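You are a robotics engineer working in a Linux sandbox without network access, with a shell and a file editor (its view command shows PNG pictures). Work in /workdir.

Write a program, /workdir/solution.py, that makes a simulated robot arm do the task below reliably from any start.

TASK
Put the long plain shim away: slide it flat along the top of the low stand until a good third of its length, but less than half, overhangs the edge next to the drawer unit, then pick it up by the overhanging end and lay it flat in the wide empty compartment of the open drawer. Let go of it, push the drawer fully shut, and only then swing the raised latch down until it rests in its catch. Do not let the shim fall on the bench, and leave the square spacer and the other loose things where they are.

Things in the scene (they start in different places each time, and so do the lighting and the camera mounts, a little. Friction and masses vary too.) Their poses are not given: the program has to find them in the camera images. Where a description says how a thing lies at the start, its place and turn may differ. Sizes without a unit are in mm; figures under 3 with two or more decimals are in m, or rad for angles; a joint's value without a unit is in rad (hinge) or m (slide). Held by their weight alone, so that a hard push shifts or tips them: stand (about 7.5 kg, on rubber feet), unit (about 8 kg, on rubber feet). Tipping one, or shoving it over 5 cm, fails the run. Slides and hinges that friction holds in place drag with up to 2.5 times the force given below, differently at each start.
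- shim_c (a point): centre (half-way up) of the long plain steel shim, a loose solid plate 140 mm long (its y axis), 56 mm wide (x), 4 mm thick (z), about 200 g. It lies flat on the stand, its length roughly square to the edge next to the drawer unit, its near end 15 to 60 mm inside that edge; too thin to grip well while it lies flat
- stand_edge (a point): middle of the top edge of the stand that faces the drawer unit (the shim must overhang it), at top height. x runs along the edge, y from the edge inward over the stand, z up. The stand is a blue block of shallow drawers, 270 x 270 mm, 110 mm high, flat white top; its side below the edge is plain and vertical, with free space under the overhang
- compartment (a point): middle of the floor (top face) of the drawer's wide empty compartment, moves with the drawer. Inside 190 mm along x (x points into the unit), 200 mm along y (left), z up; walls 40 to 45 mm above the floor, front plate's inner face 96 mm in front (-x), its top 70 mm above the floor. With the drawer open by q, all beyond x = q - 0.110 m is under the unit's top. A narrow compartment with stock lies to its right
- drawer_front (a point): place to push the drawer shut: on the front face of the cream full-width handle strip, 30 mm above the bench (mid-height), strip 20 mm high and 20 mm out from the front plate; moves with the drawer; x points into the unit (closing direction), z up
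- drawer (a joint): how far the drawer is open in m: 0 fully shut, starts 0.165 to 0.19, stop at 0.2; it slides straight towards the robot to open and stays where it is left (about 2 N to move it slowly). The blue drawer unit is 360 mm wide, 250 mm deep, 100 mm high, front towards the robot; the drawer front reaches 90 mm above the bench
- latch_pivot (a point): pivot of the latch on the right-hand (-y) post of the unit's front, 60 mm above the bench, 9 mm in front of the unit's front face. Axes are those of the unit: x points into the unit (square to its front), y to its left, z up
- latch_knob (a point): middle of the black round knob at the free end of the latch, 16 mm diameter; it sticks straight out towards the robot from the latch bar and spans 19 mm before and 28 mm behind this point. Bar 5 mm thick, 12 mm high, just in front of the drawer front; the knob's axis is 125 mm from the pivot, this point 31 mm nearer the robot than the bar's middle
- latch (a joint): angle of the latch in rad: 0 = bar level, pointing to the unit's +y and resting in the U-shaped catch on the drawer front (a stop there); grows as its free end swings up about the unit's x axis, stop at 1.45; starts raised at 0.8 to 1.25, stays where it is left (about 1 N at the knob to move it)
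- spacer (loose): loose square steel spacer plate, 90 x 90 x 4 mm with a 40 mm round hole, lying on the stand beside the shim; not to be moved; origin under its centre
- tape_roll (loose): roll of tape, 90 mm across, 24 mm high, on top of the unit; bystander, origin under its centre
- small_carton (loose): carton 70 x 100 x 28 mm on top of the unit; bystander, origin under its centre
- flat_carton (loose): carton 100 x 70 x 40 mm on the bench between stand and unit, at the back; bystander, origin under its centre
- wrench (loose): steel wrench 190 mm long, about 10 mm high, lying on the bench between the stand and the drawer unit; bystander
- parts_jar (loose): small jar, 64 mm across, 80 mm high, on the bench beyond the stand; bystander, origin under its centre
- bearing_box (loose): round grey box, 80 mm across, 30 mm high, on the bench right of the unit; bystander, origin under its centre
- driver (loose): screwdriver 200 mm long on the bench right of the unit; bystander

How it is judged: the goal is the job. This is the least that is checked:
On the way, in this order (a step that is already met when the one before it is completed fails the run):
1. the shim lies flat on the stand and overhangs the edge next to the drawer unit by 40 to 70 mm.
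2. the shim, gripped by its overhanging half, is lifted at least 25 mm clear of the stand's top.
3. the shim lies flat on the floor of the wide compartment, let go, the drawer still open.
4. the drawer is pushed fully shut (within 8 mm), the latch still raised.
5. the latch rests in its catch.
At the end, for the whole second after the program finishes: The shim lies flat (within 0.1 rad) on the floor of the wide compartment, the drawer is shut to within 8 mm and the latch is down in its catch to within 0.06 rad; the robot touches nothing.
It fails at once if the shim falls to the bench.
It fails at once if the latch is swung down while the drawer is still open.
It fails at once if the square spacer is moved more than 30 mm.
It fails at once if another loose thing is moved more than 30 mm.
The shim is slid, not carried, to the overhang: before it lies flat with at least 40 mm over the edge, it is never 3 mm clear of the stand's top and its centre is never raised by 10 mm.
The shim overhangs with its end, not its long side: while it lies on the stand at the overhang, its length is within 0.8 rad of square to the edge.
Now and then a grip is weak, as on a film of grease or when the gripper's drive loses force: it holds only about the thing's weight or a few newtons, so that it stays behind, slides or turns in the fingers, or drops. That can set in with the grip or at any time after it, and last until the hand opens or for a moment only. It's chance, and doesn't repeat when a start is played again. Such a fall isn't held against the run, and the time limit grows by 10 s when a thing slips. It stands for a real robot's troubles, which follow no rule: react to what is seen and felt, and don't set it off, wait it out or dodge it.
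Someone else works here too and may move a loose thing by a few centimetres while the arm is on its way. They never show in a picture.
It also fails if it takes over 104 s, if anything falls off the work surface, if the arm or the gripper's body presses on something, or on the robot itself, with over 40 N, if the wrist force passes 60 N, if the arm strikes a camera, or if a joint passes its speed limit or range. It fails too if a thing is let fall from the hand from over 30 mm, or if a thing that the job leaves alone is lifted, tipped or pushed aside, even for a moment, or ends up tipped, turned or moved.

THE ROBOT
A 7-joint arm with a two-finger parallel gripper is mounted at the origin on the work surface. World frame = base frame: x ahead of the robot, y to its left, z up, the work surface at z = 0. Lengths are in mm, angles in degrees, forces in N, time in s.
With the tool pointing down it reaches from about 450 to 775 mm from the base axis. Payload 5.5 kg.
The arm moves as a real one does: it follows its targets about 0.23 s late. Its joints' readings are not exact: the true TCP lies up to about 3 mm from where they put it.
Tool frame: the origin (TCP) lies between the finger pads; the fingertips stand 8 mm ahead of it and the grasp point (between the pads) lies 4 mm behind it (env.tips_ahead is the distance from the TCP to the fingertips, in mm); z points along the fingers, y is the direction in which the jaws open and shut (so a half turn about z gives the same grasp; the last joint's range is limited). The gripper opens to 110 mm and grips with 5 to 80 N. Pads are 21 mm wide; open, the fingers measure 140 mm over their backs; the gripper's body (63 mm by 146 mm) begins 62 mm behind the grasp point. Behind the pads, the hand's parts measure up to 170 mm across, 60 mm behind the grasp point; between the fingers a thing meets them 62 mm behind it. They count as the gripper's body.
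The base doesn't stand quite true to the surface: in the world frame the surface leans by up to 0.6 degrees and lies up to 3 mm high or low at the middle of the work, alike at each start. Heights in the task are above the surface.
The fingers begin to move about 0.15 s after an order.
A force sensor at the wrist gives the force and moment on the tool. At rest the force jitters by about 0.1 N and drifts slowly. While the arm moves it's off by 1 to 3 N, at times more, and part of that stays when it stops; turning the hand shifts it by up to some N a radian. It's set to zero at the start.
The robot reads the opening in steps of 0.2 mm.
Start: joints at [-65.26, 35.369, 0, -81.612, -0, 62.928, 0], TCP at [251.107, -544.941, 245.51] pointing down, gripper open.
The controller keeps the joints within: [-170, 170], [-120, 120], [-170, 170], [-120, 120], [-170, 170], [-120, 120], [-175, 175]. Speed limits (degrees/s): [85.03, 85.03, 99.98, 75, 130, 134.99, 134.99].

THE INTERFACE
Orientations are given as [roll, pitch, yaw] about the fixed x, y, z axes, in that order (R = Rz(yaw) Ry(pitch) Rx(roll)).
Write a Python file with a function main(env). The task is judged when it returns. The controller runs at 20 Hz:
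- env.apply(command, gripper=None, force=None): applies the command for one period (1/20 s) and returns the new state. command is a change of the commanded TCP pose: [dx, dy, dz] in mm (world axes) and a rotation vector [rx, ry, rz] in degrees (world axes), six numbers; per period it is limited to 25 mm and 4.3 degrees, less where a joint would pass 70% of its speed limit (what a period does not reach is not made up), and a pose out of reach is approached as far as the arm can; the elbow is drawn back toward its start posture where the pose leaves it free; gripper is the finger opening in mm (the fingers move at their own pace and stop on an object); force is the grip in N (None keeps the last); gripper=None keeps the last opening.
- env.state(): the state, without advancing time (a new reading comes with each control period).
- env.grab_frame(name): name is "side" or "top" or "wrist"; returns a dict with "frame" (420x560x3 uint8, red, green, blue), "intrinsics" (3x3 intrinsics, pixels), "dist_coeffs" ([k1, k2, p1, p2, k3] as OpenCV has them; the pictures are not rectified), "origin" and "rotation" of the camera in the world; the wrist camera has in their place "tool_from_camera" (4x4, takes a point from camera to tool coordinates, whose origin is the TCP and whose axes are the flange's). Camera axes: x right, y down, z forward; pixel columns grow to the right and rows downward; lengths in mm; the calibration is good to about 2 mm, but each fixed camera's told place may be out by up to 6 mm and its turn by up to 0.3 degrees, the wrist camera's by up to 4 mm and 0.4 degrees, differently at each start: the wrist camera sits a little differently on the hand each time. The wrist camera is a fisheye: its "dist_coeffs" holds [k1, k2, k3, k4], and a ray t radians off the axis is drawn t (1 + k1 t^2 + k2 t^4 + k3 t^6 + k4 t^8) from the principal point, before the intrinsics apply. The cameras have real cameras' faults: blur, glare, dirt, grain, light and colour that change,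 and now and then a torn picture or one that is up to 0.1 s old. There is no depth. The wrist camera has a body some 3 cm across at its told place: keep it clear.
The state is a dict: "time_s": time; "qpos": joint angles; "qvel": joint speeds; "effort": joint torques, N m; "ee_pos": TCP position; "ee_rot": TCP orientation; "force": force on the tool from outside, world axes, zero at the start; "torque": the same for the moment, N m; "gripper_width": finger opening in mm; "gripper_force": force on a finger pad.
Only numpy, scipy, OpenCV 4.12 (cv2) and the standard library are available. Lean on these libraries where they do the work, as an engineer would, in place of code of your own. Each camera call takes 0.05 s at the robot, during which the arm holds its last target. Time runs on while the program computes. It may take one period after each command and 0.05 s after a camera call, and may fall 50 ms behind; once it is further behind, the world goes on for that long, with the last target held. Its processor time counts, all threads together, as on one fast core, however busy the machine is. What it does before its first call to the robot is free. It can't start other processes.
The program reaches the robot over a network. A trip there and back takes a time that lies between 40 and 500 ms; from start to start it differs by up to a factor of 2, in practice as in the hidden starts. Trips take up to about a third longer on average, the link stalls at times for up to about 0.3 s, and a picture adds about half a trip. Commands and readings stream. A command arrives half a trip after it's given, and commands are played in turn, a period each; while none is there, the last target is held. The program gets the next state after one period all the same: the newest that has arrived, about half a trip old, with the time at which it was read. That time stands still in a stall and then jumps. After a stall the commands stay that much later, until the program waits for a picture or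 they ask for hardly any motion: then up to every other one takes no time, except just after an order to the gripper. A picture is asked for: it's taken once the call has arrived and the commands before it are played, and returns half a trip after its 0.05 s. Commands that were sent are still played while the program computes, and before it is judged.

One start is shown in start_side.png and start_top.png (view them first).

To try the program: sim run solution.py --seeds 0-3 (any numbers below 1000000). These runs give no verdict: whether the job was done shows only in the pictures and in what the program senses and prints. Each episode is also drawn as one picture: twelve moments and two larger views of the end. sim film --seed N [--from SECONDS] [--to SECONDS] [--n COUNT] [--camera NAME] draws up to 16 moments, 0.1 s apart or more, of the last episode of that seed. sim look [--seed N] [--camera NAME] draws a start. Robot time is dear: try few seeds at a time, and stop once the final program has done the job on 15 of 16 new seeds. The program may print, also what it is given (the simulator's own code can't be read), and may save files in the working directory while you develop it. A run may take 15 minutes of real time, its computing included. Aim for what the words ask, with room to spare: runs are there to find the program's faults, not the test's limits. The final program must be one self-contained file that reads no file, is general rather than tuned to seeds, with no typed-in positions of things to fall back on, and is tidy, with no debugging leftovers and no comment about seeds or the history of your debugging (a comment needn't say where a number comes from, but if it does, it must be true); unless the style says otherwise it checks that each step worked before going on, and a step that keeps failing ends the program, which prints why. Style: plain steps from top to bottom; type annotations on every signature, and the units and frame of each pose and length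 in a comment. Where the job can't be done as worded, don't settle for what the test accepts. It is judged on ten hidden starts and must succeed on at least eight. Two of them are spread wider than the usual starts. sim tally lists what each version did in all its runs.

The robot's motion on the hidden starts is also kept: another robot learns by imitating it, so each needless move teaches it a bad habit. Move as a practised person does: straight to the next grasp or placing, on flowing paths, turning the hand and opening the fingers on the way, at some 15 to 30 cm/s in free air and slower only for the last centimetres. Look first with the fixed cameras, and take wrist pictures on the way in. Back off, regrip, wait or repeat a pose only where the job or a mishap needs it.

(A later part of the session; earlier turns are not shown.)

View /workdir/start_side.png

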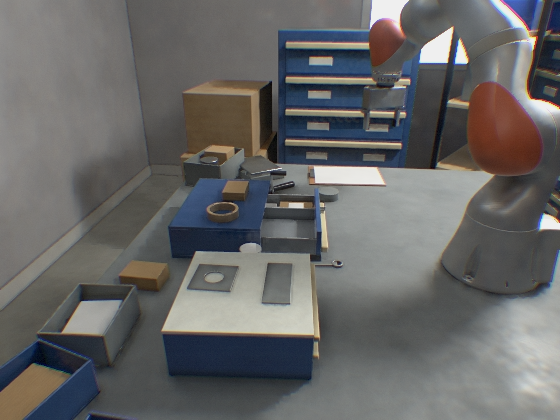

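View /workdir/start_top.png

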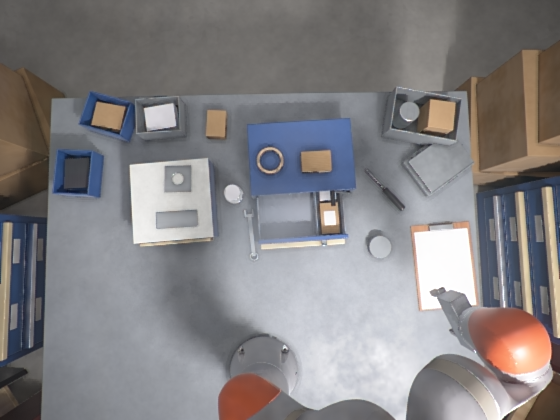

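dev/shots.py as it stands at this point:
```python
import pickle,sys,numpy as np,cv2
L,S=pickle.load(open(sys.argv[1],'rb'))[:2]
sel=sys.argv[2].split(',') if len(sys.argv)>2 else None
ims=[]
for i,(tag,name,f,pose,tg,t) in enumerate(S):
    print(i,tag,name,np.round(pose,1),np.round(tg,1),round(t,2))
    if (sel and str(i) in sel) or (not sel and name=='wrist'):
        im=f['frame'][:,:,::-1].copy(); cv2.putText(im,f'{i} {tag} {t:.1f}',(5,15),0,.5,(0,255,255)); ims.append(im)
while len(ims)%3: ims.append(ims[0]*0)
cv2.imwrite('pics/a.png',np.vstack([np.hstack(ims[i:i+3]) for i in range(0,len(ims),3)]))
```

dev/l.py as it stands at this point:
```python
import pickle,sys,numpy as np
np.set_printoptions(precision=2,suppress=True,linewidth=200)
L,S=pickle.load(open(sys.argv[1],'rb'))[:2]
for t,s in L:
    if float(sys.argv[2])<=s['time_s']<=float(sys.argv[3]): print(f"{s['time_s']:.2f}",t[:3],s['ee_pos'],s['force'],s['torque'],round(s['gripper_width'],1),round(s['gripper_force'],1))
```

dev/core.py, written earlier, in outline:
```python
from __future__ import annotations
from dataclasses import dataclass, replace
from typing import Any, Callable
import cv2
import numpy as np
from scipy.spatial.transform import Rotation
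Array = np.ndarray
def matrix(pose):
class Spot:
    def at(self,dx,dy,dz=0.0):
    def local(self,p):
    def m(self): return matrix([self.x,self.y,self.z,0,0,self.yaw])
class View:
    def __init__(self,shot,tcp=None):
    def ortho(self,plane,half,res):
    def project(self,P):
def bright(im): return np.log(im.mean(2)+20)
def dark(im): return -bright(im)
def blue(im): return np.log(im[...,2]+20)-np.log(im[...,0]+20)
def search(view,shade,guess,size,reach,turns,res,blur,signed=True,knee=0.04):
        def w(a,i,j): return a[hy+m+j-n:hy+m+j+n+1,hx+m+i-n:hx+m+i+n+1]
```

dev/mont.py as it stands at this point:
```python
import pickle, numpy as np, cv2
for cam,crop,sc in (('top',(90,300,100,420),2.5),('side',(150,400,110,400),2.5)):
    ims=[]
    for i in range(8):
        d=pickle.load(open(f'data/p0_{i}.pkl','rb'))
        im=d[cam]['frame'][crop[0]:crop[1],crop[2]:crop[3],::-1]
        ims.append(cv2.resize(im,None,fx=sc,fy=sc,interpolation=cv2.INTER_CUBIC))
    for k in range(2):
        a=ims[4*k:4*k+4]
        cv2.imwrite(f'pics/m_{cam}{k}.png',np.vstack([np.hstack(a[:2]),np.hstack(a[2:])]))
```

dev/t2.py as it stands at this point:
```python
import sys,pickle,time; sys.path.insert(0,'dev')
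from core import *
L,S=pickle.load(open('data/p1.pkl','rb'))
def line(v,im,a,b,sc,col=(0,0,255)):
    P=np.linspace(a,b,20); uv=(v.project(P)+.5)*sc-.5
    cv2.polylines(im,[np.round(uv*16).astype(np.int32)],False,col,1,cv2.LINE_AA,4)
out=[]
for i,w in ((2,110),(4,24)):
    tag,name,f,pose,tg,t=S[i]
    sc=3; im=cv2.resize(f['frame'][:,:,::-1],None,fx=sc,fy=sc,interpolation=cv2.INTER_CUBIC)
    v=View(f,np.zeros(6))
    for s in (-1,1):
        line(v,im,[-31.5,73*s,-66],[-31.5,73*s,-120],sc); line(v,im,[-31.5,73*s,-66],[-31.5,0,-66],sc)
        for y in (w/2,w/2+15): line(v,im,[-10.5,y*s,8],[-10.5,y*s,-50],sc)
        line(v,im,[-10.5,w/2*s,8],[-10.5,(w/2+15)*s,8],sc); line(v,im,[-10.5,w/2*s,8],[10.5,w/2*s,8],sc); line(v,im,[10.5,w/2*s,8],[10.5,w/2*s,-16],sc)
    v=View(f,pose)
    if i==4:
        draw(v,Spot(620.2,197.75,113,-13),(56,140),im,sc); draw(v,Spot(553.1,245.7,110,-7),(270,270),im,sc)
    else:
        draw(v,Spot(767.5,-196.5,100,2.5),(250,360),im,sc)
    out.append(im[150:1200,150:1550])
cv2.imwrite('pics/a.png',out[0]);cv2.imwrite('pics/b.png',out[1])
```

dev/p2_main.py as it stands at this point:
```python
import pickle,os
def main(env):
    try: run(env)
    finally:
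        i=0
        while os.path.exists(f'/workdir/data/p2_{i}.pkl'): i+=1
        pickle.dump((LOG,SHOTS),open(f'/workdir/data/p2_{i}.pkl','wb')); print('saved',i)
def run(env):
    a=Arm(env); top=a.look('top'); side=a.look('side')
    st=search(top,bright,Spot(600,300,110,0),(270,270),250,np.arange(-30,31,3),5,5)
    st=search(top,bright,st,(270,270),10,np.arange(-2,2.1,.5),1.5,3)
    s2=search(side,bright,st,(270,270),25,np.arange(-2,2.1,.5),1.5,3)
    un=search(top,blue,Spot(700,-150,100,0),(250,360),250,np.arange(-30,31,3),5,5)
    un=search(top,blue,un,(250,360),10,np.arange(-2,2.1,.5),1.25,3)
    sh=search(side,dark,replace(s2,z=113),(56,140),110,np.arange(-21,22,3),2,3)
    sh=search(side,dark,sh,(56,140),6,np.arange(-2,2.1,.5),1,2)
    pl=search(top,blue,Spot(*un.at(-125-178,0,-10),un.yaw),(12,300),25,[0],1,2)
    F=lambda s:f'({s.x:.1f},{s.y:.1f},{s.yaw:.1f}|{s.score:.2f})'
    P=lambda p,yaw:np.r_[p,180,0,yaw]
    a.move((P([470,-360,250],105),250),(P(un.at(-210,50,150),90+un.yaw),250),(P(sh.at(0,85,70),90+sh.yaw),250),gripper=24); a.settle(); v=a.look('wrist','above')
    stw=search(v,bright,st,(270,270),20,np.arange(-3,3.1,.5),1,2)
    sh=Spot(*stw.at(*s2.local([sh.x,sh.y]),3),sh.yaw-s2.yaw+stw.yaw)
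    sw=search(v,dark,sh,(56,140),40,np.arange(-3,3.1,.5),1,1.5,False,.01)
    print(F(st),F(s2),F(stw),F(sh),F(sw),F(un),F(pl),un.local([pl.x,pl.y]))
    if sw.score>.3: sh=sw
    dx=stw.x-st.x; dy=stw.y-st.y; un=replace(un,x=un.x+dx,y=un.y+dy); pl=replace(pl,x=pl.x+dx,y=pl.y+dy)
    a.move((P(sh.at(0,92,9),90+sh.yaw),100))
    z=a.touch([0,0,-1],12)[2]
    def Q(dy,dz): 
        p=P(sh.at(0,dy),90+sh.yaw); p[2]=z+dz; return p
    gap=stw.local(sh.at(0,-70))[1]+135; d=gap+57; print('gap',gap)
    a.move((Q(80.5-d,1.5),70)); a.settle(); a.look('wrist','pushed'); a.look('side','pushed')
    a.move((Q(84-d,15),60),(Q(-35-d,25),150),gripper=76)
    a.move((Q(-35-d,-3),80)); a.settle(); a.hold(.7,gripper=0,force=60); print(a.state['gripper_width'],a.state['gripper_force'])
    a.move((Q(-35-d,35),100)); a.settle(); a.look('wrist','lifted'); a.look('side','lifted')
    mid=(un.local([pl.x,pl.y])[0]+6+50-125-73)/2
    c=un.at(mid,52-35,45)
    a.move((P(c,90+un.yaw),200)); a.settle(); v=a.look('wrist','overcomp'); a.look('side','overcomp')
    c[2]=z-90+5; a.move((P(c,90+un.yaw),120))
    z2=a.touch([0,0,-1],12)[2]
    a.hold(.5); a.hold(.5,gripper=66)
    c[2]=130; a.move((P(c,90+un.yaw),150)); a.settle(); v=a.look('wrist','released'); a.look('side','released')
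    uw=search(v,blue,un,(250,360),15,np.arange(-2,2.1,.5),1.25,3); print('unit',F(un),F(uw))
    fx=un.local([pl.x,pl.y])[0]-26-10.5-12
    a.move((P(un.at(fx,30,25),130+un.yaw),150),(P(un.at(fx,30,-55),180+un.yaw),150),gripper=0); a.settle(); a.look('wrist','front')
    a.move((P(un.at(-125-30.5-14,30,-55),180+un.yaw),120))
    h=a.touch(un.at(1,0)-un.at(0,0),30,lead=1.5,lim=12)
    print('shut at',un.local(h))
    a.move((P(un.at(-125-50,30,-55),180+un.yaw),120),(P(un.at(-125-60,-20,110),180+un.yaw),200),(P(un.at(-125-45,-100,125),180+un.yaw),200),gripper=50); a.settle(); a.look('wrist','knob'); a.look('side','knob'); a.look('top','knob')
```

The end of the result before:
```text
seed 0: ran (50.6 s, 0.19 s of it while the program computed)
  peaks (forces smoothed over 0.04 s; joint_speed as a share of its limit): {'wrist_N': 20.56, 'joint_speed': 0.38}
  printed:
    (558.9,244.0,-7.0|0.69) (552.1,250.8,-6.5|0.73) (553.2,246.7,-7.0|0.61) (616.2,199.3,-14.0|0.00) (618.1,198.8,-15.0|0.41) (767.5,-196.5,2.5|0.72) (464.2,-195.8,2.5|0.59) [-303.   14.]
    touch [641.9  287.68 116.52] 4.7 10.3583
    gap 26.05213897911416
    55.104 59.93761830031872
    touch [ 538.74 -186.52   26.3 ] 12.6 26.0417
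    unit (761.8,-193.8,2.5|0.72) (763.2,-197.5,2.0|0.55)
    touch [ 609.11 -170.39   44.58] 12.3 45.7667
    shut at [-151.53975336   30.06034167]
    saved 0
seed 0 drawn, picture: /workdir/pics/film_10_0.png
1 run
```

```bash
cd /workdir; python dev/shots.py data/p2_0.pkl | cut -c1-30; python dev/l.py data/p2_0.pkl 8 14 | awk 'NR%2==0';  python dev/l.py data/p2_0.pkl 36 47 | awk 'NR%4==0'
```

View /workdir/pics/a.png

View /workdir/pics/film_10_0.png

```text
0  top [ 2.511e+02 -5.449e+02 
1  side [ 2.511e+02 -5.449e+02
2 above wrist [635.3 286.5 183
3 pushed wrist [617.5 196.5 11
4 pushed side [617.4 196.4 118
5 lifted wrist [587.5  84.8 15
6 lifted side [587.5  84.8 151
7 overcomp wrist [ 538.7 -186.
8 overcomp side [ 538.7 -186.5
9 released wrist [ 538.8 -186.
10 released side [ 538.7 -186.
11 front wrist [ 409.3 -179.2 
12 knob wrist [ 596.3 -301.   
13 knob side [ 596.3 -301.1  2
14 knob top [ 596.3 -301.1  22
8.02 [641.91 287.67 120.15] [641.88 287.71 121.27] [ 0.85 -0.48  0.06] [-0.01 -0.02 -0.01] 24.0 0.0
8.12 [641.91 287.67 120.06] [641.9  287.69 121.1 ] [ 0.82 -0.26  0.11] [-0.01 -0.03  0.  ] 24.0 0.0
8.24 [641.91 287.67 119.8 ] [641.91 287.7  120.9 ] [ 0.85 -0.35  0.24] [-0.01 -0.03 -0.  ] 24.0 0.0
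8.35 [641.91 287.67 119.65] [641.88 287.69 120.6 ] [ 0.69 -0.54  0.33] [-0.01 -0.02 -0.  ] 24.0 0.0
8.45 [641.91 287.67 119.39] [641.88 287.67 120.36] [ 0.73 -0.33  0.24] [-0.01 -0.02 -0.  ] 24.0 0.0
8.57 [641.91 287.67 119.15] [641.87 287.69 120.11] [ 0.9  -0.37  0.06] [-0.   -0.02 -0.  ] 24.0 0.0
8.67 [641.91 287.67 118.96] [641.87 287.72 119.94] [ 0.77 -0.53  0.04] [-0.01 -0.02 -0.  ] 24.0 0.0
8.74 [641.91 287.67 118.75] [641.89 287.68 119.8 ] [ 0.85 -0.42  0.16] [-0.   -0.02 -0.  ] 24.0 0.0
8.87 [641.91 287.67 118.59] [641.9  287.68 119.53] [ 0.7  -0.35 -0.03] [ 0.   -0.02  0.  ] 24.0 0.0
8.96 [641.91 287.67 118.27] [641.86 287.7  119.27] [ 0.8  -0.48  0.12] [-0.   -0.01  0.  ] 24.0 0.0
9.03 [641.91 287.67 118.09] [641.88 287.7  119.11] [ 0.75 -0.5   0.31] [-0.   -0.02 -0.  ] 24.0 0.0
9.16 [641.91 287.67 117.93] [641.89 287.71 118.9 ] [ 0.79 -0.4   0.12] [-0.   -0.02  0.  ] 24.0 0.0
9.23 [641.91 287.67 117.66] [641.9  287.69 118.73] [ 0.64 -0.41  0.14] [-0.01 -0.02 -0.  ] 24.0 0.0
9.36 [641.91 287.67 117.55] [641.91 287.68 118.42] [ 0.75 -0.29  0.11] [-0.   -0.03 -0.  ] 24.0 0.0
9.45 [641.91 287.67 117.24] [641.9  287.72 118.28] [ 0.73 -0.39  0.11] [-0.01 -0.02  0.  ] 24.0 0.0
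9.55 [641.91 287.67 117.18] [641.86 287.7  118.  ] [ 0.78 -0.42  0.11] [-0.01 -0.02  0.  ] 24.0 0.0
9.65 [641.91 287.67 116.83] [641.87 287.68 117.82] [ 0.76 -0.61  0.22] [-0.01 -0.02  0.01] 24.0 0.0
9.76 [641.91 287.67 116.62] [641.89 287.68 117.63] [ 0.74 -0.56  0.12] [-0.01 -0.02 -0.  ] 24.0 0.0
9.83 [641.91 287.67 116.44] [641.91 287.71 117.51] [ 0.7  -0.54  0.2 ] [-0.01 -0.01  0.01] 24.0 0.0
9.96 [641.91 287.67 116.2 ] [641.89 287.71 117.18] [ 0.65 -0.55  0.15] [-0.01 -0.02  0.  ] 24.0 0.0
10.07 [641.91 287.67 115.97] [641.88 287.69 116.89] [ 0.68 -0.51  0.15] [-0.01 -0.01  0.01] 24.0 0.0
10.13 [641.91 287.67 115.76] [641.88 287.69 116.75] [ 0.81 -0.48  0.03] [-0.   -0.02 -0.  ] 24.0 0.0
10.25 [641.91 287.67 115.5 ] [641.89 287.68 116.55] [ 0.1  -0.76  2.66] [-0.03  0.12  0.01] 24.0 1.2
10.36 [641.91 287.67 118.02] [641.89 287.72 116.46] [-0.96 -1.56  6.99] [-0.14  0.46  0.03] 24.0 3.4
10.44 [641.73 287.   118.02] [641.95 287.7  116.44] [-2.04 -1.91 10.71] [-0.22  0.74  0.04] 24.0 5.2
10.55 [640.82 283.62 118.02] [641.95 287.73 116.36] [-3.18 -2.61 15.02] [-0.34  1.08  0.07] 24.0 7.4
10.67 [639.19 277.53 118.02] [641.92 287.68 116.49] [-1.34 -1.67  5.55] [-0.19  0.54  0.04] 24.0 2.6
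10.75 [637.38 270.77 118.02] [641.87 287.62 116.86] [ 0.65 -0.44  0.31] [ 0.   -0.02  0.  ] 24.0 0.0
10.83 [635.57 264.01 118.02] [641.72 287.11 117.35] [ 0.67 -0.22  0.15] [ 0.02 -0.03 -0.  ] 24.0 0.0
10.97 [633.76 257.25 118.02] [640.75 283.7  117.72] [ 1.06  0.33 -0.09] [ 0.03 -0.03 -0.  ] 24.0 0.0
11.04 [631.94 250.49 118.02] [639.92 280.28 117.87] [ 1.1  -0.28  0.19] [ 0.02 -0.03 -0.  ] 24.0 0.0
11.17 [630.13 243.73 118.02] [638.07 273.18 117.94] [-0.01  0.19 -0.33] [ 0.01 -0.02  0.  ] 24.0 0.0
11.24 [628.32 236.96 118.02] [636.83 268.53 118.03] [ 0.57  0.26 -0.11] [ 0.04 -0.02  0.01] 24.0 0.2
11.31 [626.51 230.2  118.02] [635.67 264.17 118.02] [ 0.49 -0.46  0.1 ] [ 0.08 -0.02 -0.01] 24.0 0.2
11.45 [624.7  223.44 118.02] [633.14 254.75 118.  ] [ 0.8  -0.36 -0.83] [ 0.06 -0.03 -0.  ] 24.0 0.2
11.56 [622.88 216.68 118.02] [631.22 247.46 118.04] [ 0.45 -0.08  0.19] [ 0.07 -0.04  0.  ] 24.0 0.2
11.66 [621.07 209.92 118.02] [629.42 240.72 118.02] [ 0.97 -0.43  0.7 ] [ 0.07 -0.04  0.  ] 24.0 0.2
11.74 [619.29 203.28 118.02] [627.91 235.09 118.04] [ 1.24 -1.01  0.33] [ 0.06 -0.04 -0.  ] 24.0 0.2
11.82 [617.96 198.31 118.02] [626.58 230.03 118.06] [ 0.4  -0.35  0.46] [ 0.07 -0.05 -0.  ] 24.0 0.2
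11.96 [617.47 196.48 118.02] [623.98 220.45 118.01] [ 1.52 -0.39  0.05] [ 0.05 -0.04 -0.  ] 24.0 0.2
12.03 [617.44 196.34 118.02] [622.73 215.66 118.03] [ 0.65 -0.5  -0.06] [ 0.07 -0.04  0.  ] 24.0 0.2
12.15 [617.44 196.34 118.02] [620.8  208.48 118.07] [ 1.4  -0.28  0.18] [ 0.05 -0.04  0.  ] 24.0 0.2
12.26 [617.44 196.34 118.02] [619.26 202.76 118.04] [0.61 0.32 0.39] [ 0.04 -0.03  0.  ] 24.0 0.2
12.36 [617.44 196.34 118.02] [618.39 199.52 118.1 ] [1.06 0.14 0.22] [ 0.05 -0.04  0.  ] 24.0 0.2
13.21 [617.44 196.37 118.13] [617.41 196.41 118.  ] [1.   0.19 0.42] [ 0.07 -0.04  0.  ] 24.0 0.2
13.31 [617.55 196.76 119.69] [617.43 196.39 118.02] [1.01 0.22 0.42] [ 0.08 -0.05  0.  ] 24.0 0.2
13.38 [617.81 197.72 123.91] [617.43 196.4  118.04] [1.01 0.23 0.37] [ 0.07 -0.05 -0.01] 24.0 0.2
13.51 [617.51 196.63 128.89] [617.44 196.36 118.03] [0.97 0.2  0.27] [ 0.07 -0.05  0.  ] 24.0 0.2
13.62 [615.43 188.85 132.05] [617.42 196.43 118.29] [ 0.77 -0.17 -0.39] [-0.01 -0.03 -0.  ] 35.6 0.0
13.70 [611.86 175.53 133.63] [617.45 196.68 119.29] [ 0.82 -0.47 -0.47] [-0.01 -0.02  0.  ] 64.3 0.0
13.78 [607.99 161.09 134.88] [617.56 197.06 121.18] [ 0.8  -0.36 -0.05] [ 0.01 -0.03 -0.  ] 73.7 0.0
13.91 [604.12 146.66 136.14] [617.3  195.98 125.95] [0.67 0.48 0.23] [ 0.07 -0.04 -0.  ] 75.9 0.0
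36.12 [ 593.59 -171.13   45.  ] [ 592.16 -171.11   44.78] [-4.44 -0.36 -2.49] [ 0.03  0.66 -0.02] 0.4 1.4
36.34 [ 594.09 -171.11   45.  ] [ 592.67 -171.07   44.8 ] [-4.3  -0.35 -2.39] [ 0.03  0.65 -0.02] 0.4 1.4
36.57 [ 594.37 -171.1    45.  ] [ 592.98 -171.09   44.8 ] [-4.37 -0.21 -2.4 ] [ 0.03  0.66 -0.03] 0.4 1.4
36.77 [ 594.72 -171.08   45.  ] [ 593.37 -171.08   44.8 ] [-4.44 -0.13 -2.41] [ 0.03  0.66 -0.03] 0.4 1.4
36.94 [ 595.1  -171.06   45.  ] [ 593.7  -171.05   44.8 ] [-4.18 -0.22 -2.43] [ 0.03  0.66 -0.02] 0.4 1.4
37.15 [ 595.46 -171.05   45.  ] [ 594.01 -171.04   44.75] [-4.41 -0.33 -2.38] [ 0.03  0.66 -0.02] 0.4 1.5
37.36 [ 595.84 -171.03   45.  ] [ 594.42 -170.99   44.78] [-4.19 -0.32 -2.37] [ 0.03  0.66 -0.02] 0.4 1.4
37.52 [ 596.1  -171.02   45.  ] [ 594.66 -171.02   44.77] [-4.28 -0.48 -2.52] [ 0.03  0.66 -0.02] 0.4 1.5
37.75 [ 596.55 -171.     45.  ] [ 595.09 -170.99   44.77] [-4.26 -0.52 -2.51] [ 0.02  0.66 -0.02] 0.4 1.4
37.92 [ 596.84 -170.99   45.  ] [ 595.4  -171.01   44.8 ] [-4.41 -0.44 -2.42] [ 0.03  0.67 -0.02] 0.4 1.4
38.16 [ 597.19 -170.97   45.  ] [ 595.77 -170.94   44.77] [-4.41 -0.42 -2.48] [ 0.03  0.67 -0.02] 0.4 1.5
38.37 [ 597.58 -170.96   45.  ] [ 596.15 -170.94   44.77] [-4.14 -0.54 -2.42] [ 0.02  0.65 -0.02] 0.4 1.4
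38.58 [ 597.92 -170.94   45.  ] [ 596.51 -170.94   44.78] [-4.21 -0.37 -2.51] [ 0.03  0.65 -0.02] 0.4 1.5
38.77 [ 598.28 -170.92   45.  ] [ 596.88 -170.92   44.81] [-4.13 -0.37 -2.56] [ 0.04  0.66 -0.02] 0.4 1.5
38.97 [ 598.63 -170.91   45.  ] [ 597.24 -170.87   44.81] [-4.16 -0.19 -2.62] [ 0.03  0.66 -0.02] 0.4 1.5
39.17 [ 598.99 -170.89   45.  ] [ 597.58 -170.88   44.79] [-4.43 -0.04 -2.66] [ 0.04  0.66 -0.02] 0.4 1.5
39.33 [ 599.31 -170.88   45.  ] [ 597.84 -170.87   44.78] [-4.36 -0.1  -2.71] [ 0.05  0.66 -0.02] 0.4 1.4
39.57 [ 599.67 -170.86   45.  ] [ 598.29 -170.88   44.78] [-4.37 -0.12 -2.71] [ 0.04  0.66 -0.02] 0.4 1.4
39.77 [ 600.07 -170.85   45.  ] [ 598.64 -170.83   44.76] [-4.37 -0.19 -2.62] [ 0.04  0.67 -0.02] 0.4 1.4
39.97 [ 600.36 -170.83   45.  ] [ 598.97 -170.8    44.77] [-4.36 -0.1  -2.64] [ 0.04  0.67 -0.02] 0.4 1.4
40.13 [ 600.73 -170.82   45.  ] [ 599.31 -170.81   44.82] [-4.32 -0.09 -2.6 ] [ 0.04  0.66 -0.03] 0.4 1.4
40.36 [ 601.15 -170.8    45.  ] [ 599.7  -170.78   44.79] [-4.28 -0.15 -2.47] [ 0.04  0.66 -0.02] 0.4 1.4
40.58 [ 601.46 -170.79   45.  ] [ 600.07 -170.74   44.79] [-4.2  -0.09 -2.37] [ 0.05  0.66 -0.03] 0.4 1.4
40.75 [ 601.85 -170.77   45.  ] [ 600.4  -170.74   44.8 ] [-4.33 -0.19 -2.4 ] [ 0.05  0.67 -0.03] 0.4 1.5
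40.95 [ 602.17 -170.76   45.  ] [ 600.76 -170.77   44.79] [-4.52 -0.13 -2.47] [ 0.05  0.66 -0.02] 0.4 1.4
41.17 [ 602.49 -170.74   45.  ] [ 601.11 -170.74   44.76] [-4.44 -0.   -2.52] [ 0.04  0.67 -0.03] 0.4 1.5
41.38 [ 602.88 -170.72   45.  ] [ 601.47 -170.71   44.77] [-4.48 -0.06 -2.44] [ 0.05  0.66 -0.02] 0.4 1.5
41.52 [ 603.18 -170.71   45.  ] [ 601.83 -170.72   44.82] [-4.4  -0.13 -2.57] [ 0.05  0.66 -0.02] 0.4 1.5
41.75 [ 603.74 -170.69   45.  ] [ 602.34 -170.61   44.81] [-4.32  0.14 -2.62] [ 0.05  0.67 -0.03] 0.4 1.4
41.92 [ 604.11 -170.67   45.  ] [ 602.62 -170.61   44.78] [-4.39 -0.2  -2.48] [ 0.05  0.67 -0.02] 0.4 1.5
42.17 [ 604.57 -170.65   45.  ] [ 603.21 -170.62   44.8 ] [-4.26 -0.19 -2.56] [ 0.04  0.66 -0.02] 0.4 1.4
42.33 [ 604.98 -170.63   45.  ] [ 603.51 -170.62   44.79] [-4.39 -0.3  -2.69] [ 0.05  0.67 -0.02] 0.4 1.5
42.57 [ 605.38 -170.61   45.  ] [ 604.02 -170.6    44.79] [-4.5  -0.25 -2.65] [ 0.04  0.66 -0.02] 0.4 1.4
42.76 [ 605.83 -170.6    45.  ] [ 604.42 -170.57   44.79] [-4.33 -0.19 -2.66] [ 0.05  0.66 -0.02] 0.4 1.4
42.97 [ 606.26 -170.58   45.  ] [ 604.86 -170.54   44.8 ] [-4.3  -0.02 -2.64] [ 0.05  0.66 -0.02] 0.4 1.5
43.17 [ 606.64 -170.56   45.  ] [ 605.28 -170.56   44.79] [-4.2  -0.07 -2.6 ] [ 0.05  0.67 -0.02] 0.4 1.4
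43.37 [ 607.07 -170.54   45.  ] [ 605.68 -170.47   44.74] [-4.32 -0.05 -2.72] [ 0.06  0.66 -0.02] 0.4 1.4
43.55 [ 607.51 -170.52   45.  ] [ 606.05 -170.52   44.77] [-4.4  -0.04 -2.66] [ 0.06  0.67 -0.03] 0.4 1.5
43.77 [ 607.94 -170.5    45.  ] [ 606.57 -170.46   44.78] [-4.34 -0.04 -2.43] [ 0.06  0.67 -0.02] 0.4 1.5
43.88 [ 608.28 -170.49   45.  ] [ 606.78 -170.44   44.75] [-4.31 -0.2  -2.53] [ 0.06  0.66 -0.02] 0.4 1.4
44.12 [ 608.77 -170.47   45.  ] [ 607.34 -170.49   44.78] [-4.38 -0.16 -2.48] [ 0.06  0.67 -0.02] 0.4 1.4
44.37 [ 609.17 -170.45   45.  ] [ 607.78 -170.42   44.78] [-4.6  -0.09 -2.72] [ 0.07  0.68 -0.02] 0.4 1.5
44.54 [ 609.6  -170.43   45.  ] [ 608.19 -170.42   44.8 ] [-4.34 -0.19 -2.81] [ 0.06  0.66 -0.02] 0.4 1.4
44.76 [ 610.02 -170.41   45.  ] [ 608.59 -170.35   44.76] [-5.25 -0.16 -2.55] [ 0.05  0.82 -0.03] 0.4 1.8
44.93 [ 610.22 -170.4    45.  ] [ 608.77 -170.39   44.74] [-7.78 -0.04 -1.8 ] [ 0.05  1.34 -0.03] 0.4 3.2
45.16 [ 610.35 -170.4    45.  ] [ 608.92 -170.36   44.65] [-11.48  -0.33   0.02] [ 0.04  2.06 -0.03] 0.4 5.0
45.35 [ 610.53 -170.39   45.  ] [ 609.05 -170.36   44.62] [-13.81  -0.4    1.16] [ 0.04  2.51 -0.03] 0.4 6.1
45.56 [ 610.61 -170.39   45.  ] [ 609.1  -170.35   44.59] [-15.39  -0.54   1.93] [ 0.02  2.82 -0.03] 0.4 6.9
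45.77 [ 607.61 -170.52   45.  ] [ 609.12 -170.37   44.55] [-16.75  -0.43   2.64] [ 0.    3.08 -0.03] 0.4 7.6
45.98 [ 600.5  -170.86   45.12] [ 609.17 -170.38   44.57] [-17.19  -0.47   3.02] [-0.    3.2  -0.03] 0.4 7.9
46.17 [ 585.86 -175.77   59.17] [ 608.37 -170.44   44.78] [-2.24 -0.5  -0.64] [-0.01  0.22 -0.02] 0.4 0.4
46.37 [ 583.26 -187.06   96.02] [ 602.92 -170.78   45.29] [-1.01 -0.13 -0.94] [-0.    0.01 -0.01] 46.4 0.0
46.54 [ 581.45 -198.73  134.24] [ 592.36 -173.42   52.56] [-1.92  0.53 -1.44] [ 0.01  0.07 -0.01] 50.0 0.0
46.77 [ 579.64 -210.4   172.45] [ 585.45 -183.18   83.3 ] [-2.46  0.49  0.7 ] [-0.01  0.06 -0.01] 50.0 0.0
46.94 [ 579.49 -226.18  205.89] [ 583.13 -192.9   114.73] [-1.4   0.32 -0.92] [-0.01  0.05 -0.01] 50.0 0.0
```

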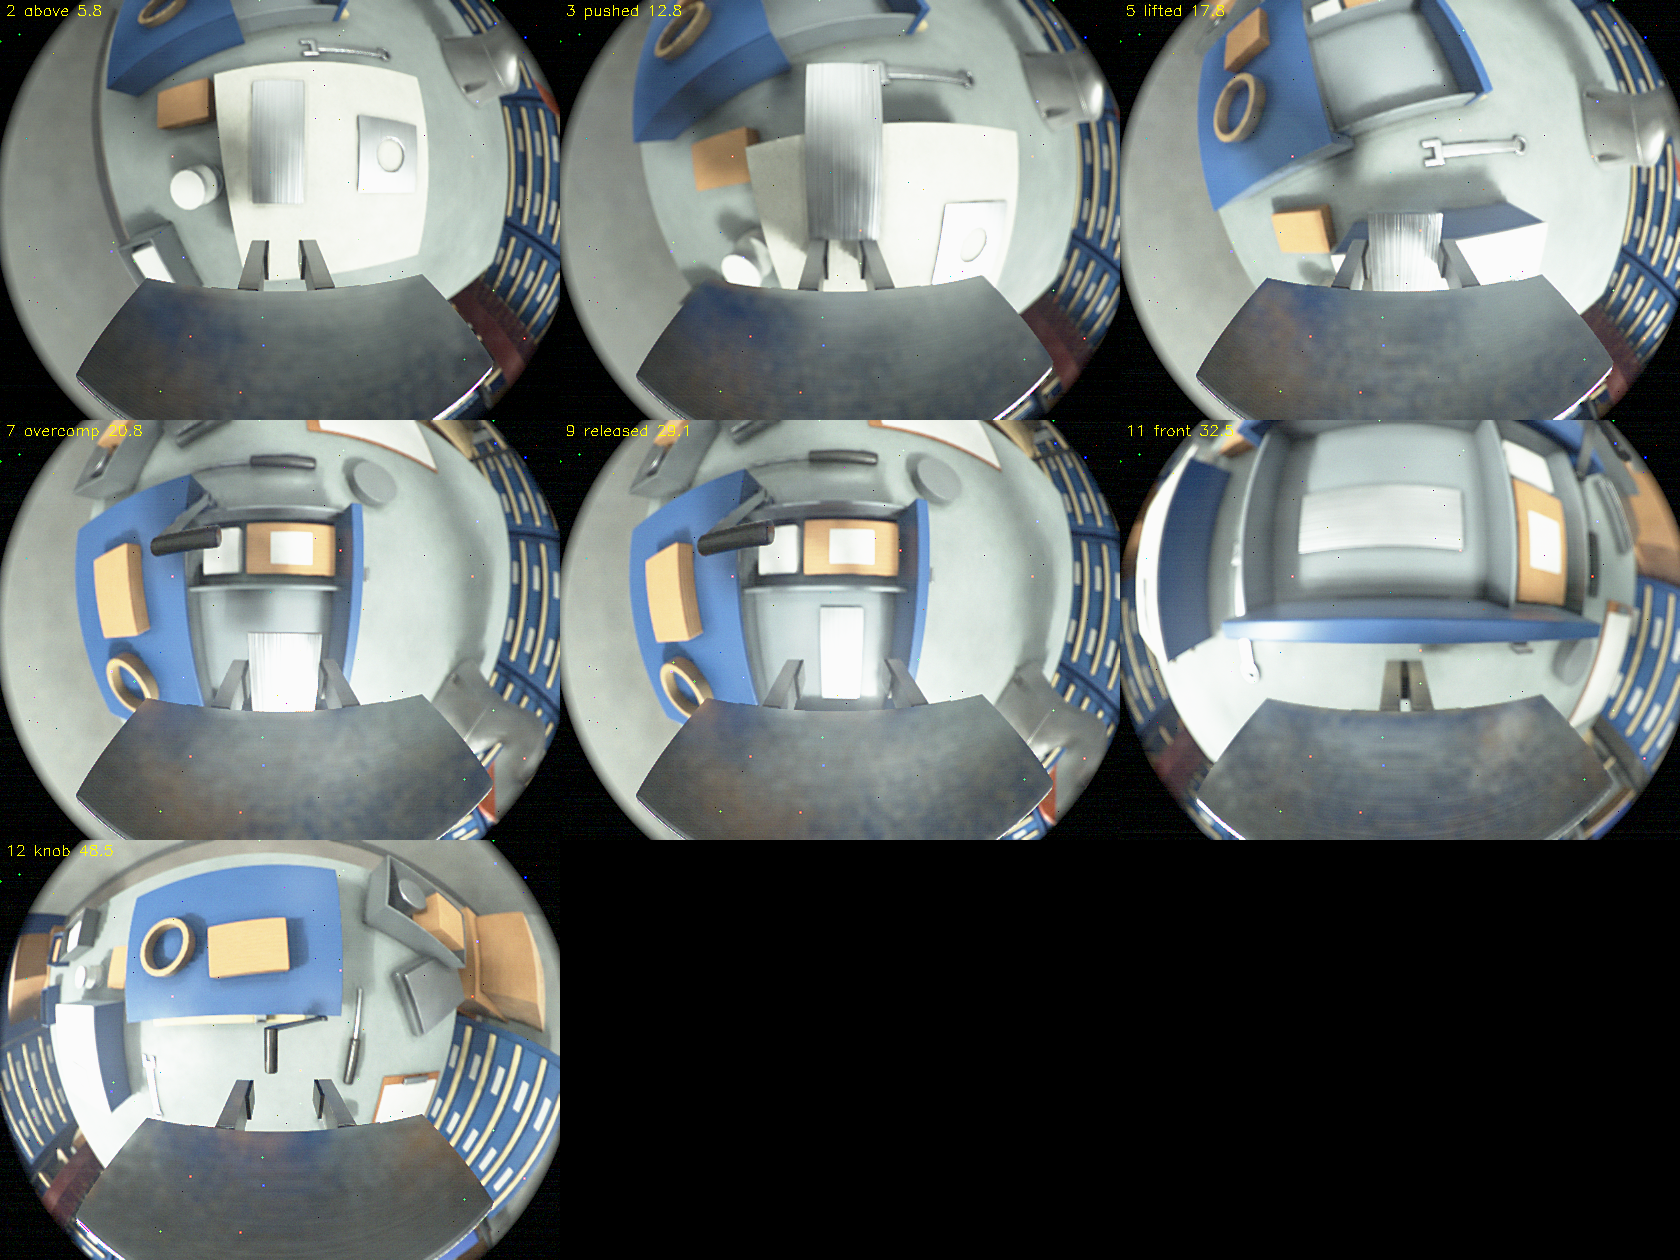

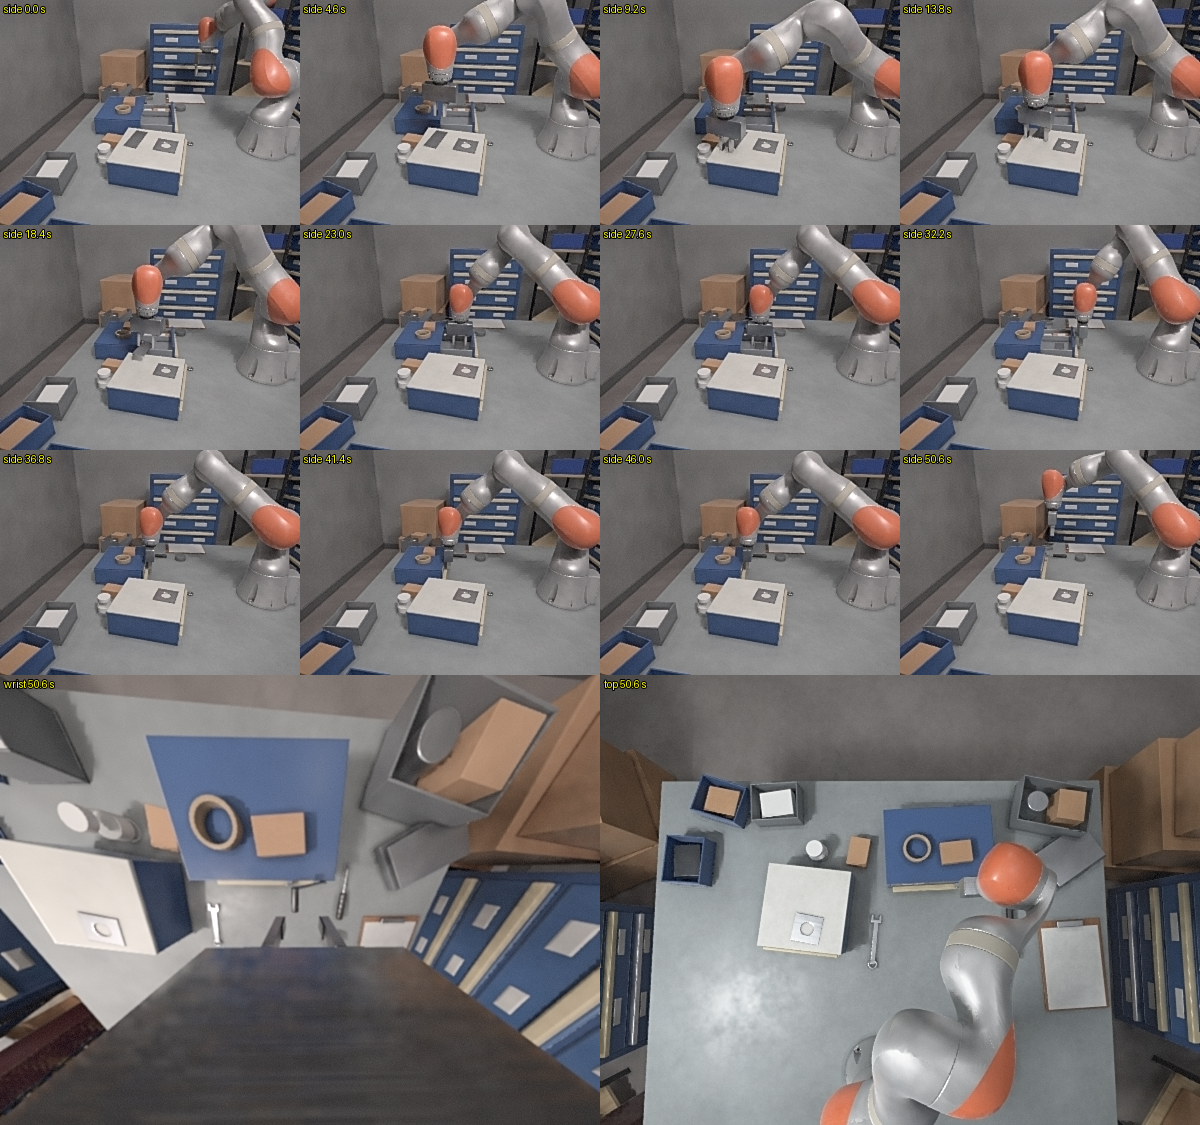

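```bash
cd /workdir; cat > dev/t3.py <<'E'
import sys,pickle,time; sys.path.insert(0,'dev')
from core import *
L,S=pickle.load(open('data/p2_0.pkl','rb'))
def grid(v,plane,half,res,step=20):
    im=v.ortho(plane,half,res)[:,:,::-1].astype(np.uint8).copy()
    nx,ny=int(round(half[0]/res)),int(round(half[1]/res))
    for k in range(-400,401,step):
        u=int(nx+k/res); w=int(ny+k/res)
        for j in range(-400,401,step): cv2.circle(im,(u,int(ny+j/res)),1,(0,0,255),-1)
        cv2.putText(im,str(k),(u-10,10),0,.33,(0,0,255)); cv2.putText(im,str(k),(0,w+3),0,.33,(0,0,255))
    return im
un=Spot(761.8,-193.8,98.5,2.5)
out=[]
for i in (9,12):
    v=View(S[i][2],S[i][3]); u=search(v,blue,un,(250,360),15,np.arange(-2,2.1,.25),.75,1.5); print(u)
    face=Spot(*u.at(-125,0),u.yaw)
    if i==9:
        for z in (90,62): out.append(grid(v,Spot(*face.at(-100,0,z-100),u.yaw).m(),(130,200),.5))
    else:
        m=face.m()@matrix([-9,0,-40,90,0,90]); out2=grid(v,face.m()@matrix([0,0,-40,0,0,0]),(130,200),.5); out.append(out2)
cv2.imwrite('pics/a.png',np.hstack(out))
ims=[]
for i in range(8):
    d=pickle.load(open(f'data/p0_{i}.pkl','rb')); im=cv2.resize(d['wrist']['frame'][220:310,130:440,::-1],None,fx=2.5,fy=2.5,interpolation=cv2.INTER_CUBIC)
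    for y in (50,175): cv2.line(im,(0,y),(800,y),(0,0,255))
    for x in (220,540,50,730): cv2.line(im,(x,0),(x,300),(0,0,255))
    ims.append(im)
cv2.imwrite('pics/b.png',np.hstack([np.vstack(ims[:4]),np.vstack(ims[4:])]))
E
python dev/t3.py
```

View /workdir/pics/a.png

View /workdir/pics/b.png

```text
Spot(x=np.float64(764.2249345024574), y=np.float64(-198.20819607762536), z=np.float64(98.5), yaw=np.float64(2.25), score=0.4547446072101593)
Spot(x=np.float64(765.7532229186377), y=np.float64(-198.8987281311673), z=np.float64(98.5), yaw=np.float64(2.25), score=0.7148352265357971)
```

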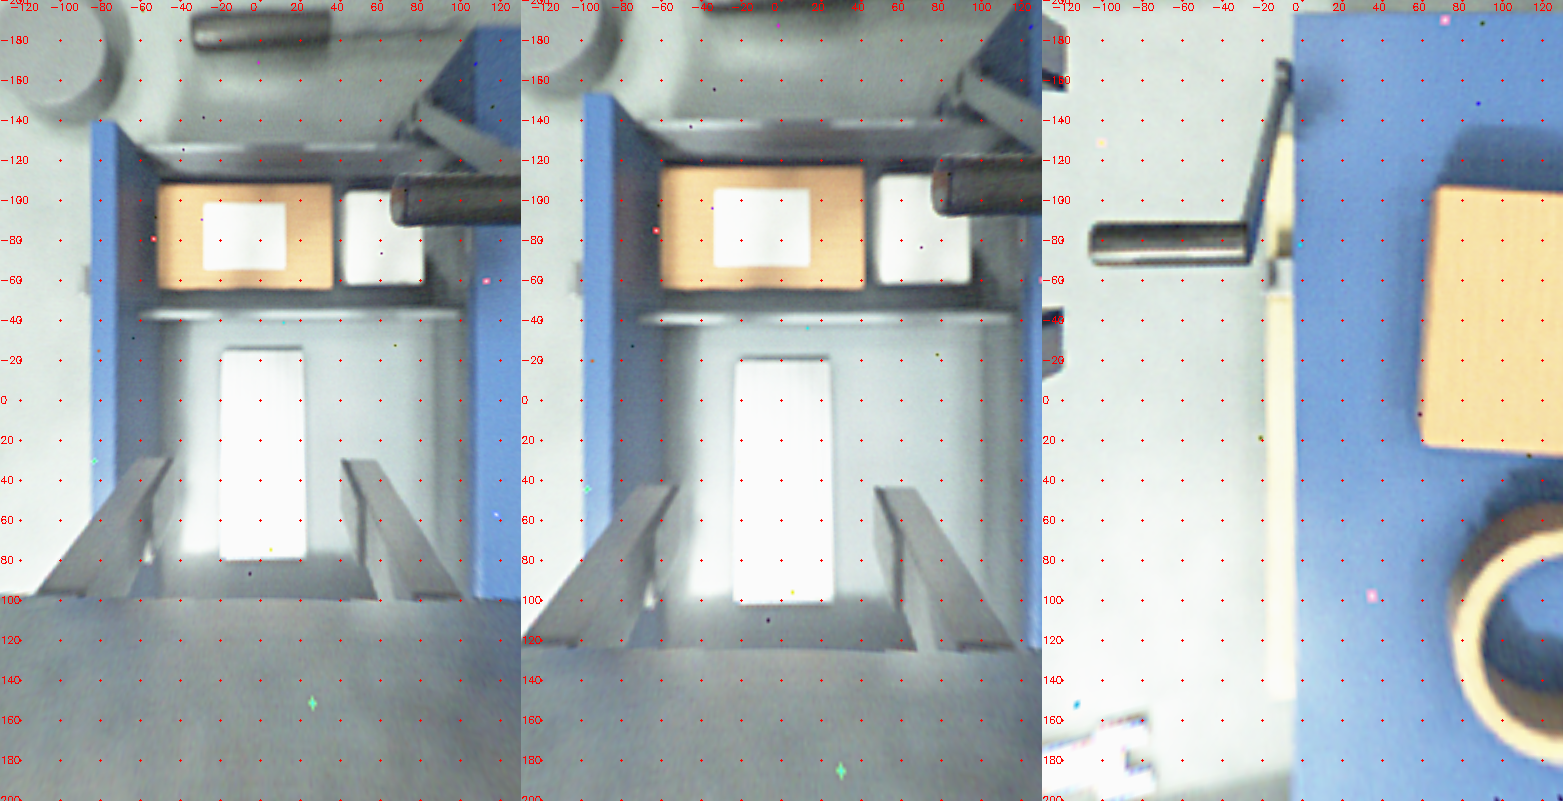

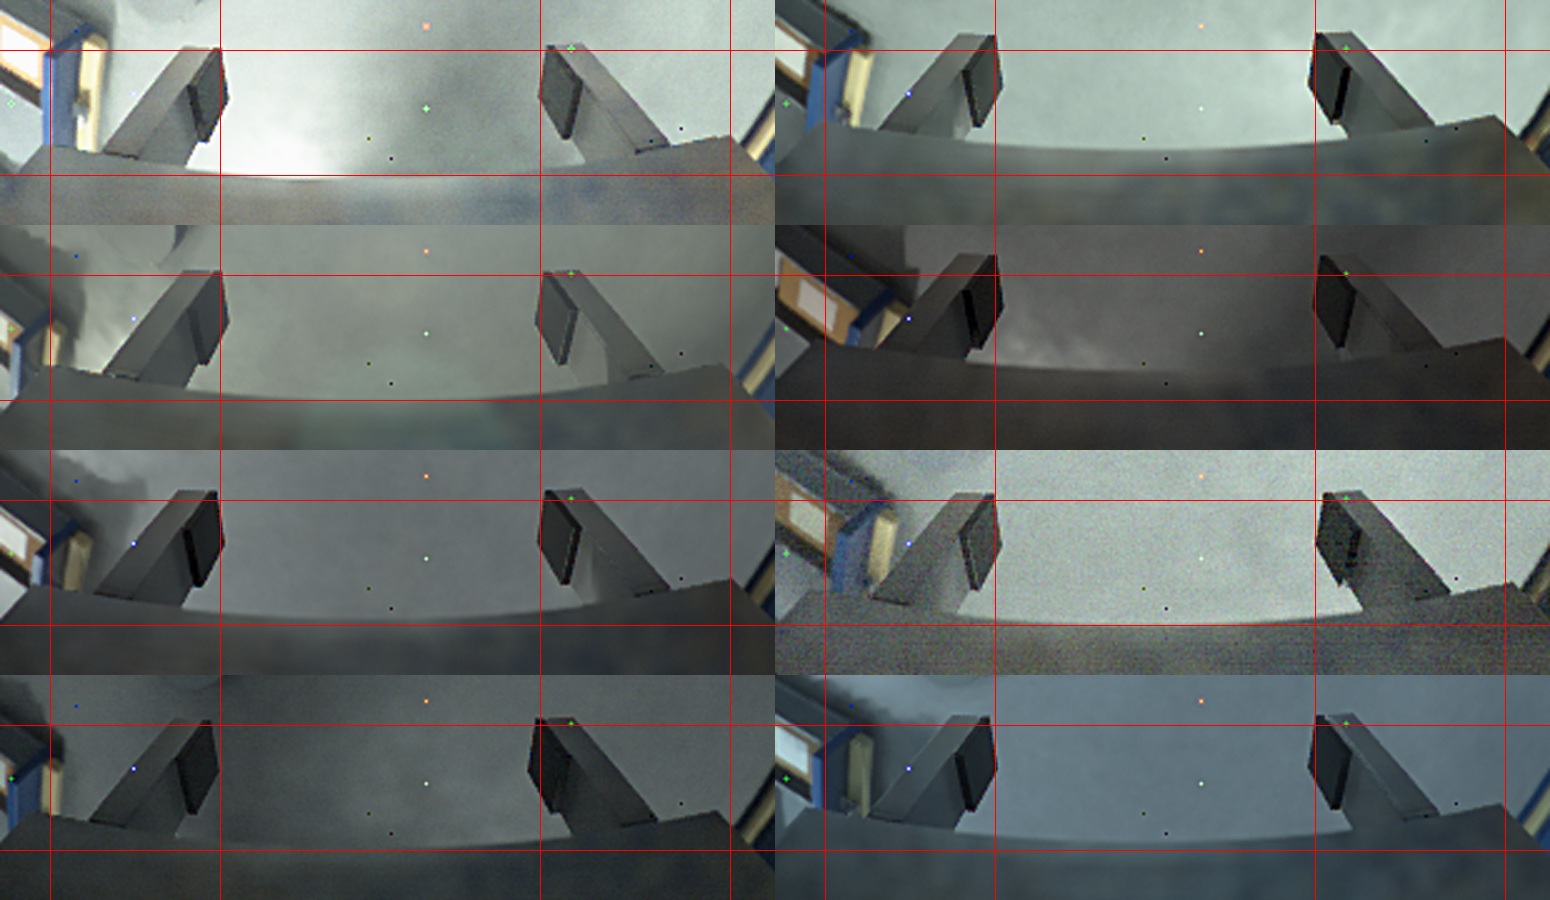

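```bash
cd /workdir; python - <<'E'
s=open('dev/p2_main.py').read()
s=s.replace("un.at(mid,52-35,45)","un.at(mid,60-35,45)").replace("c[2]=z-90+5;","c[2]=z-90+3.5;")
s=s.replace("a.look('side','pushed')","pass").replace("a.look('side','released')","pass").replace("a.look('side','overcomp')","pass")
s=s.replace("print('unit',F(un),F(uw))","print('unit',F(un),F(uw)); un0=un")
s=s.replace("a.settle(); a.look('wrist','front')","").replace(",30,-55)",",30,-64)")
s=s.replace("-125-30.5-14","-125-28-10").replace("lead=1.5,lim=12)","lead=3.0,lim=8)")
s=s.replace("a.look('wrist','knob'); a.look('side','knob'); a.look('top','knob')","""v=a.look('wrist','knob')
    u=search(v,blue,un,(250,360),15,np.arange(-2,2.1,.25),1,2); print('unit',F(u),'shut',u.local(h))
    th=1.0
    for _ in range(3):
        k=search(v,dark,Spot(*u.at(-125-35.5,-160+125*np.cos(th),-40+125*np.sin(th)),u.yaw),(47,16),30,[0],1,2); th=np.arccos((u.local([k.x,k.y])[1]+160)/125)
    print('knob',F(k),u.local([k.x,k.y]),th)
    K=lambda t,dz=0:P(u.at(-125-45,-160+125*np.cos(t),-40+125*np.sin(t)+dz-1.5),180+u.yaw)
    a.move((K(th,30),150),(K(th,0),80)); a.settle(); a.hold(.5,gripper=0,force=8); print('grip',a.state['gripper_width'],a.state['time_s'])
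    a.move(*[(K(t,-10*(1-t/th)),120) for t in np.linspace(th,0,15)[1:]],(K(0,-15),40)); a.settle(1); print('down',a.state['gripper_width'],a.state['time_s']); a.look('wrist','latched')
    a.hold(.3,gripper=40); a.move((K(0,70),150)); a.settle(); a.look('wrist','end'); a.look('side','end')
""")
open('dev/p2_main.py','w').write(s)
E
cat dev/core.py dev/arm.py dev/p2_main.py > dev/p2.py; sim run dev/p2.py --seeds 1; sim run dev/p2.py --seeds 3
```

```text
seed 1: ran (45.57 s, 0.29 s of it while the program computed)
  peaks (forces smoothed over 0.04 s; joint_speed as a share of its limit): {'wrist_N': 30.34, 'joint_speed': 0.36}
  printed:
    (438.7,380.1,6.0|0.56) (441.1,372.8,6.5|0.83) (445.3,374.7,5.5|0.72) (387.3,329.9,5.5|0.00) (387.5,327.9,5.5|0.67) (798.8,-118.7,-1.0|0.72) (507.0,-101.6,-1.0|0.59) [-292.   12.]
    touch [378.68 419.51 117.86] 3.2 10.3083
    gap 23.999999999999943
    55.104 59.68336474732496
    touch [588.73 -95.35  26.28] 4.0 24.7667
    unit (805.3,-124.1,-1.0|0.72) (806.5,-125.4,-2.5|0.54)
    touch [651.09 -91.64  35.63] 9.7 34.3667
    shut at [-154.77302991   29.79074702]
    unit (806.3,-125.2,-1.5|0.80) shut [-156.02710664   29.43898034]
    knob (647.3,-217.5,-1.5|0.68) [-156.5         -96.46221177] 1.0375840470673492
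    grip 20.832 38.8083
    down 19.712 41.4333
    saved 1
seed 1 drawn, picture: /workdir/pics/film_11_1.png
1 run
seed 3: ran (47.26 s, 0.28 s of it while the program computed)
  peaks (forces smoothed over 0.04 s; joint_speed as a share of its limit): {'wrist_N': 30.32, 'joint_speed': 0.35}
  printed:
    (446.5,355.0,1.0|0.76) (444.9,358.0,1.0|0.73) (445.4,361.0,0.5|0.57) (509.7,337.6,1.0|0.00) (512.6,335.5,-1.0|0.59) (780.3,-170.5,-3.5|0.73) (482.8,-137.3,-3.5|0.60) [-299.   15.]
    touch [514.2  427.53 117.2 ] 3.2 10.6167
    gap 38.94614175683627
    55.104 59.755780969862826
    touch [ 560.59 -126.05   26.39] 3.1 25.15
    unit (779.2,-164.5,-3.5|0.73) (781.5,-168.4,-4.0|0.46)
    touch [ 629.82 -125.75   35.66] 10.5 35.6417
    shut at [-151.49401577   29.55214558]
    unit (785.1,-166.0,-4.5|0.76) shut [-157.98669855   27.9037095 ]
    knob (617.0,-269.6,-4.5|0.70) [-159.5        -116.46221177] 1.2150369351342492
    grip 23.968 40.3
    down 16.128 43.15
    saved 2
seed 3 drawn, picture: /workdir/pics/film_12_3.png
1 run
```

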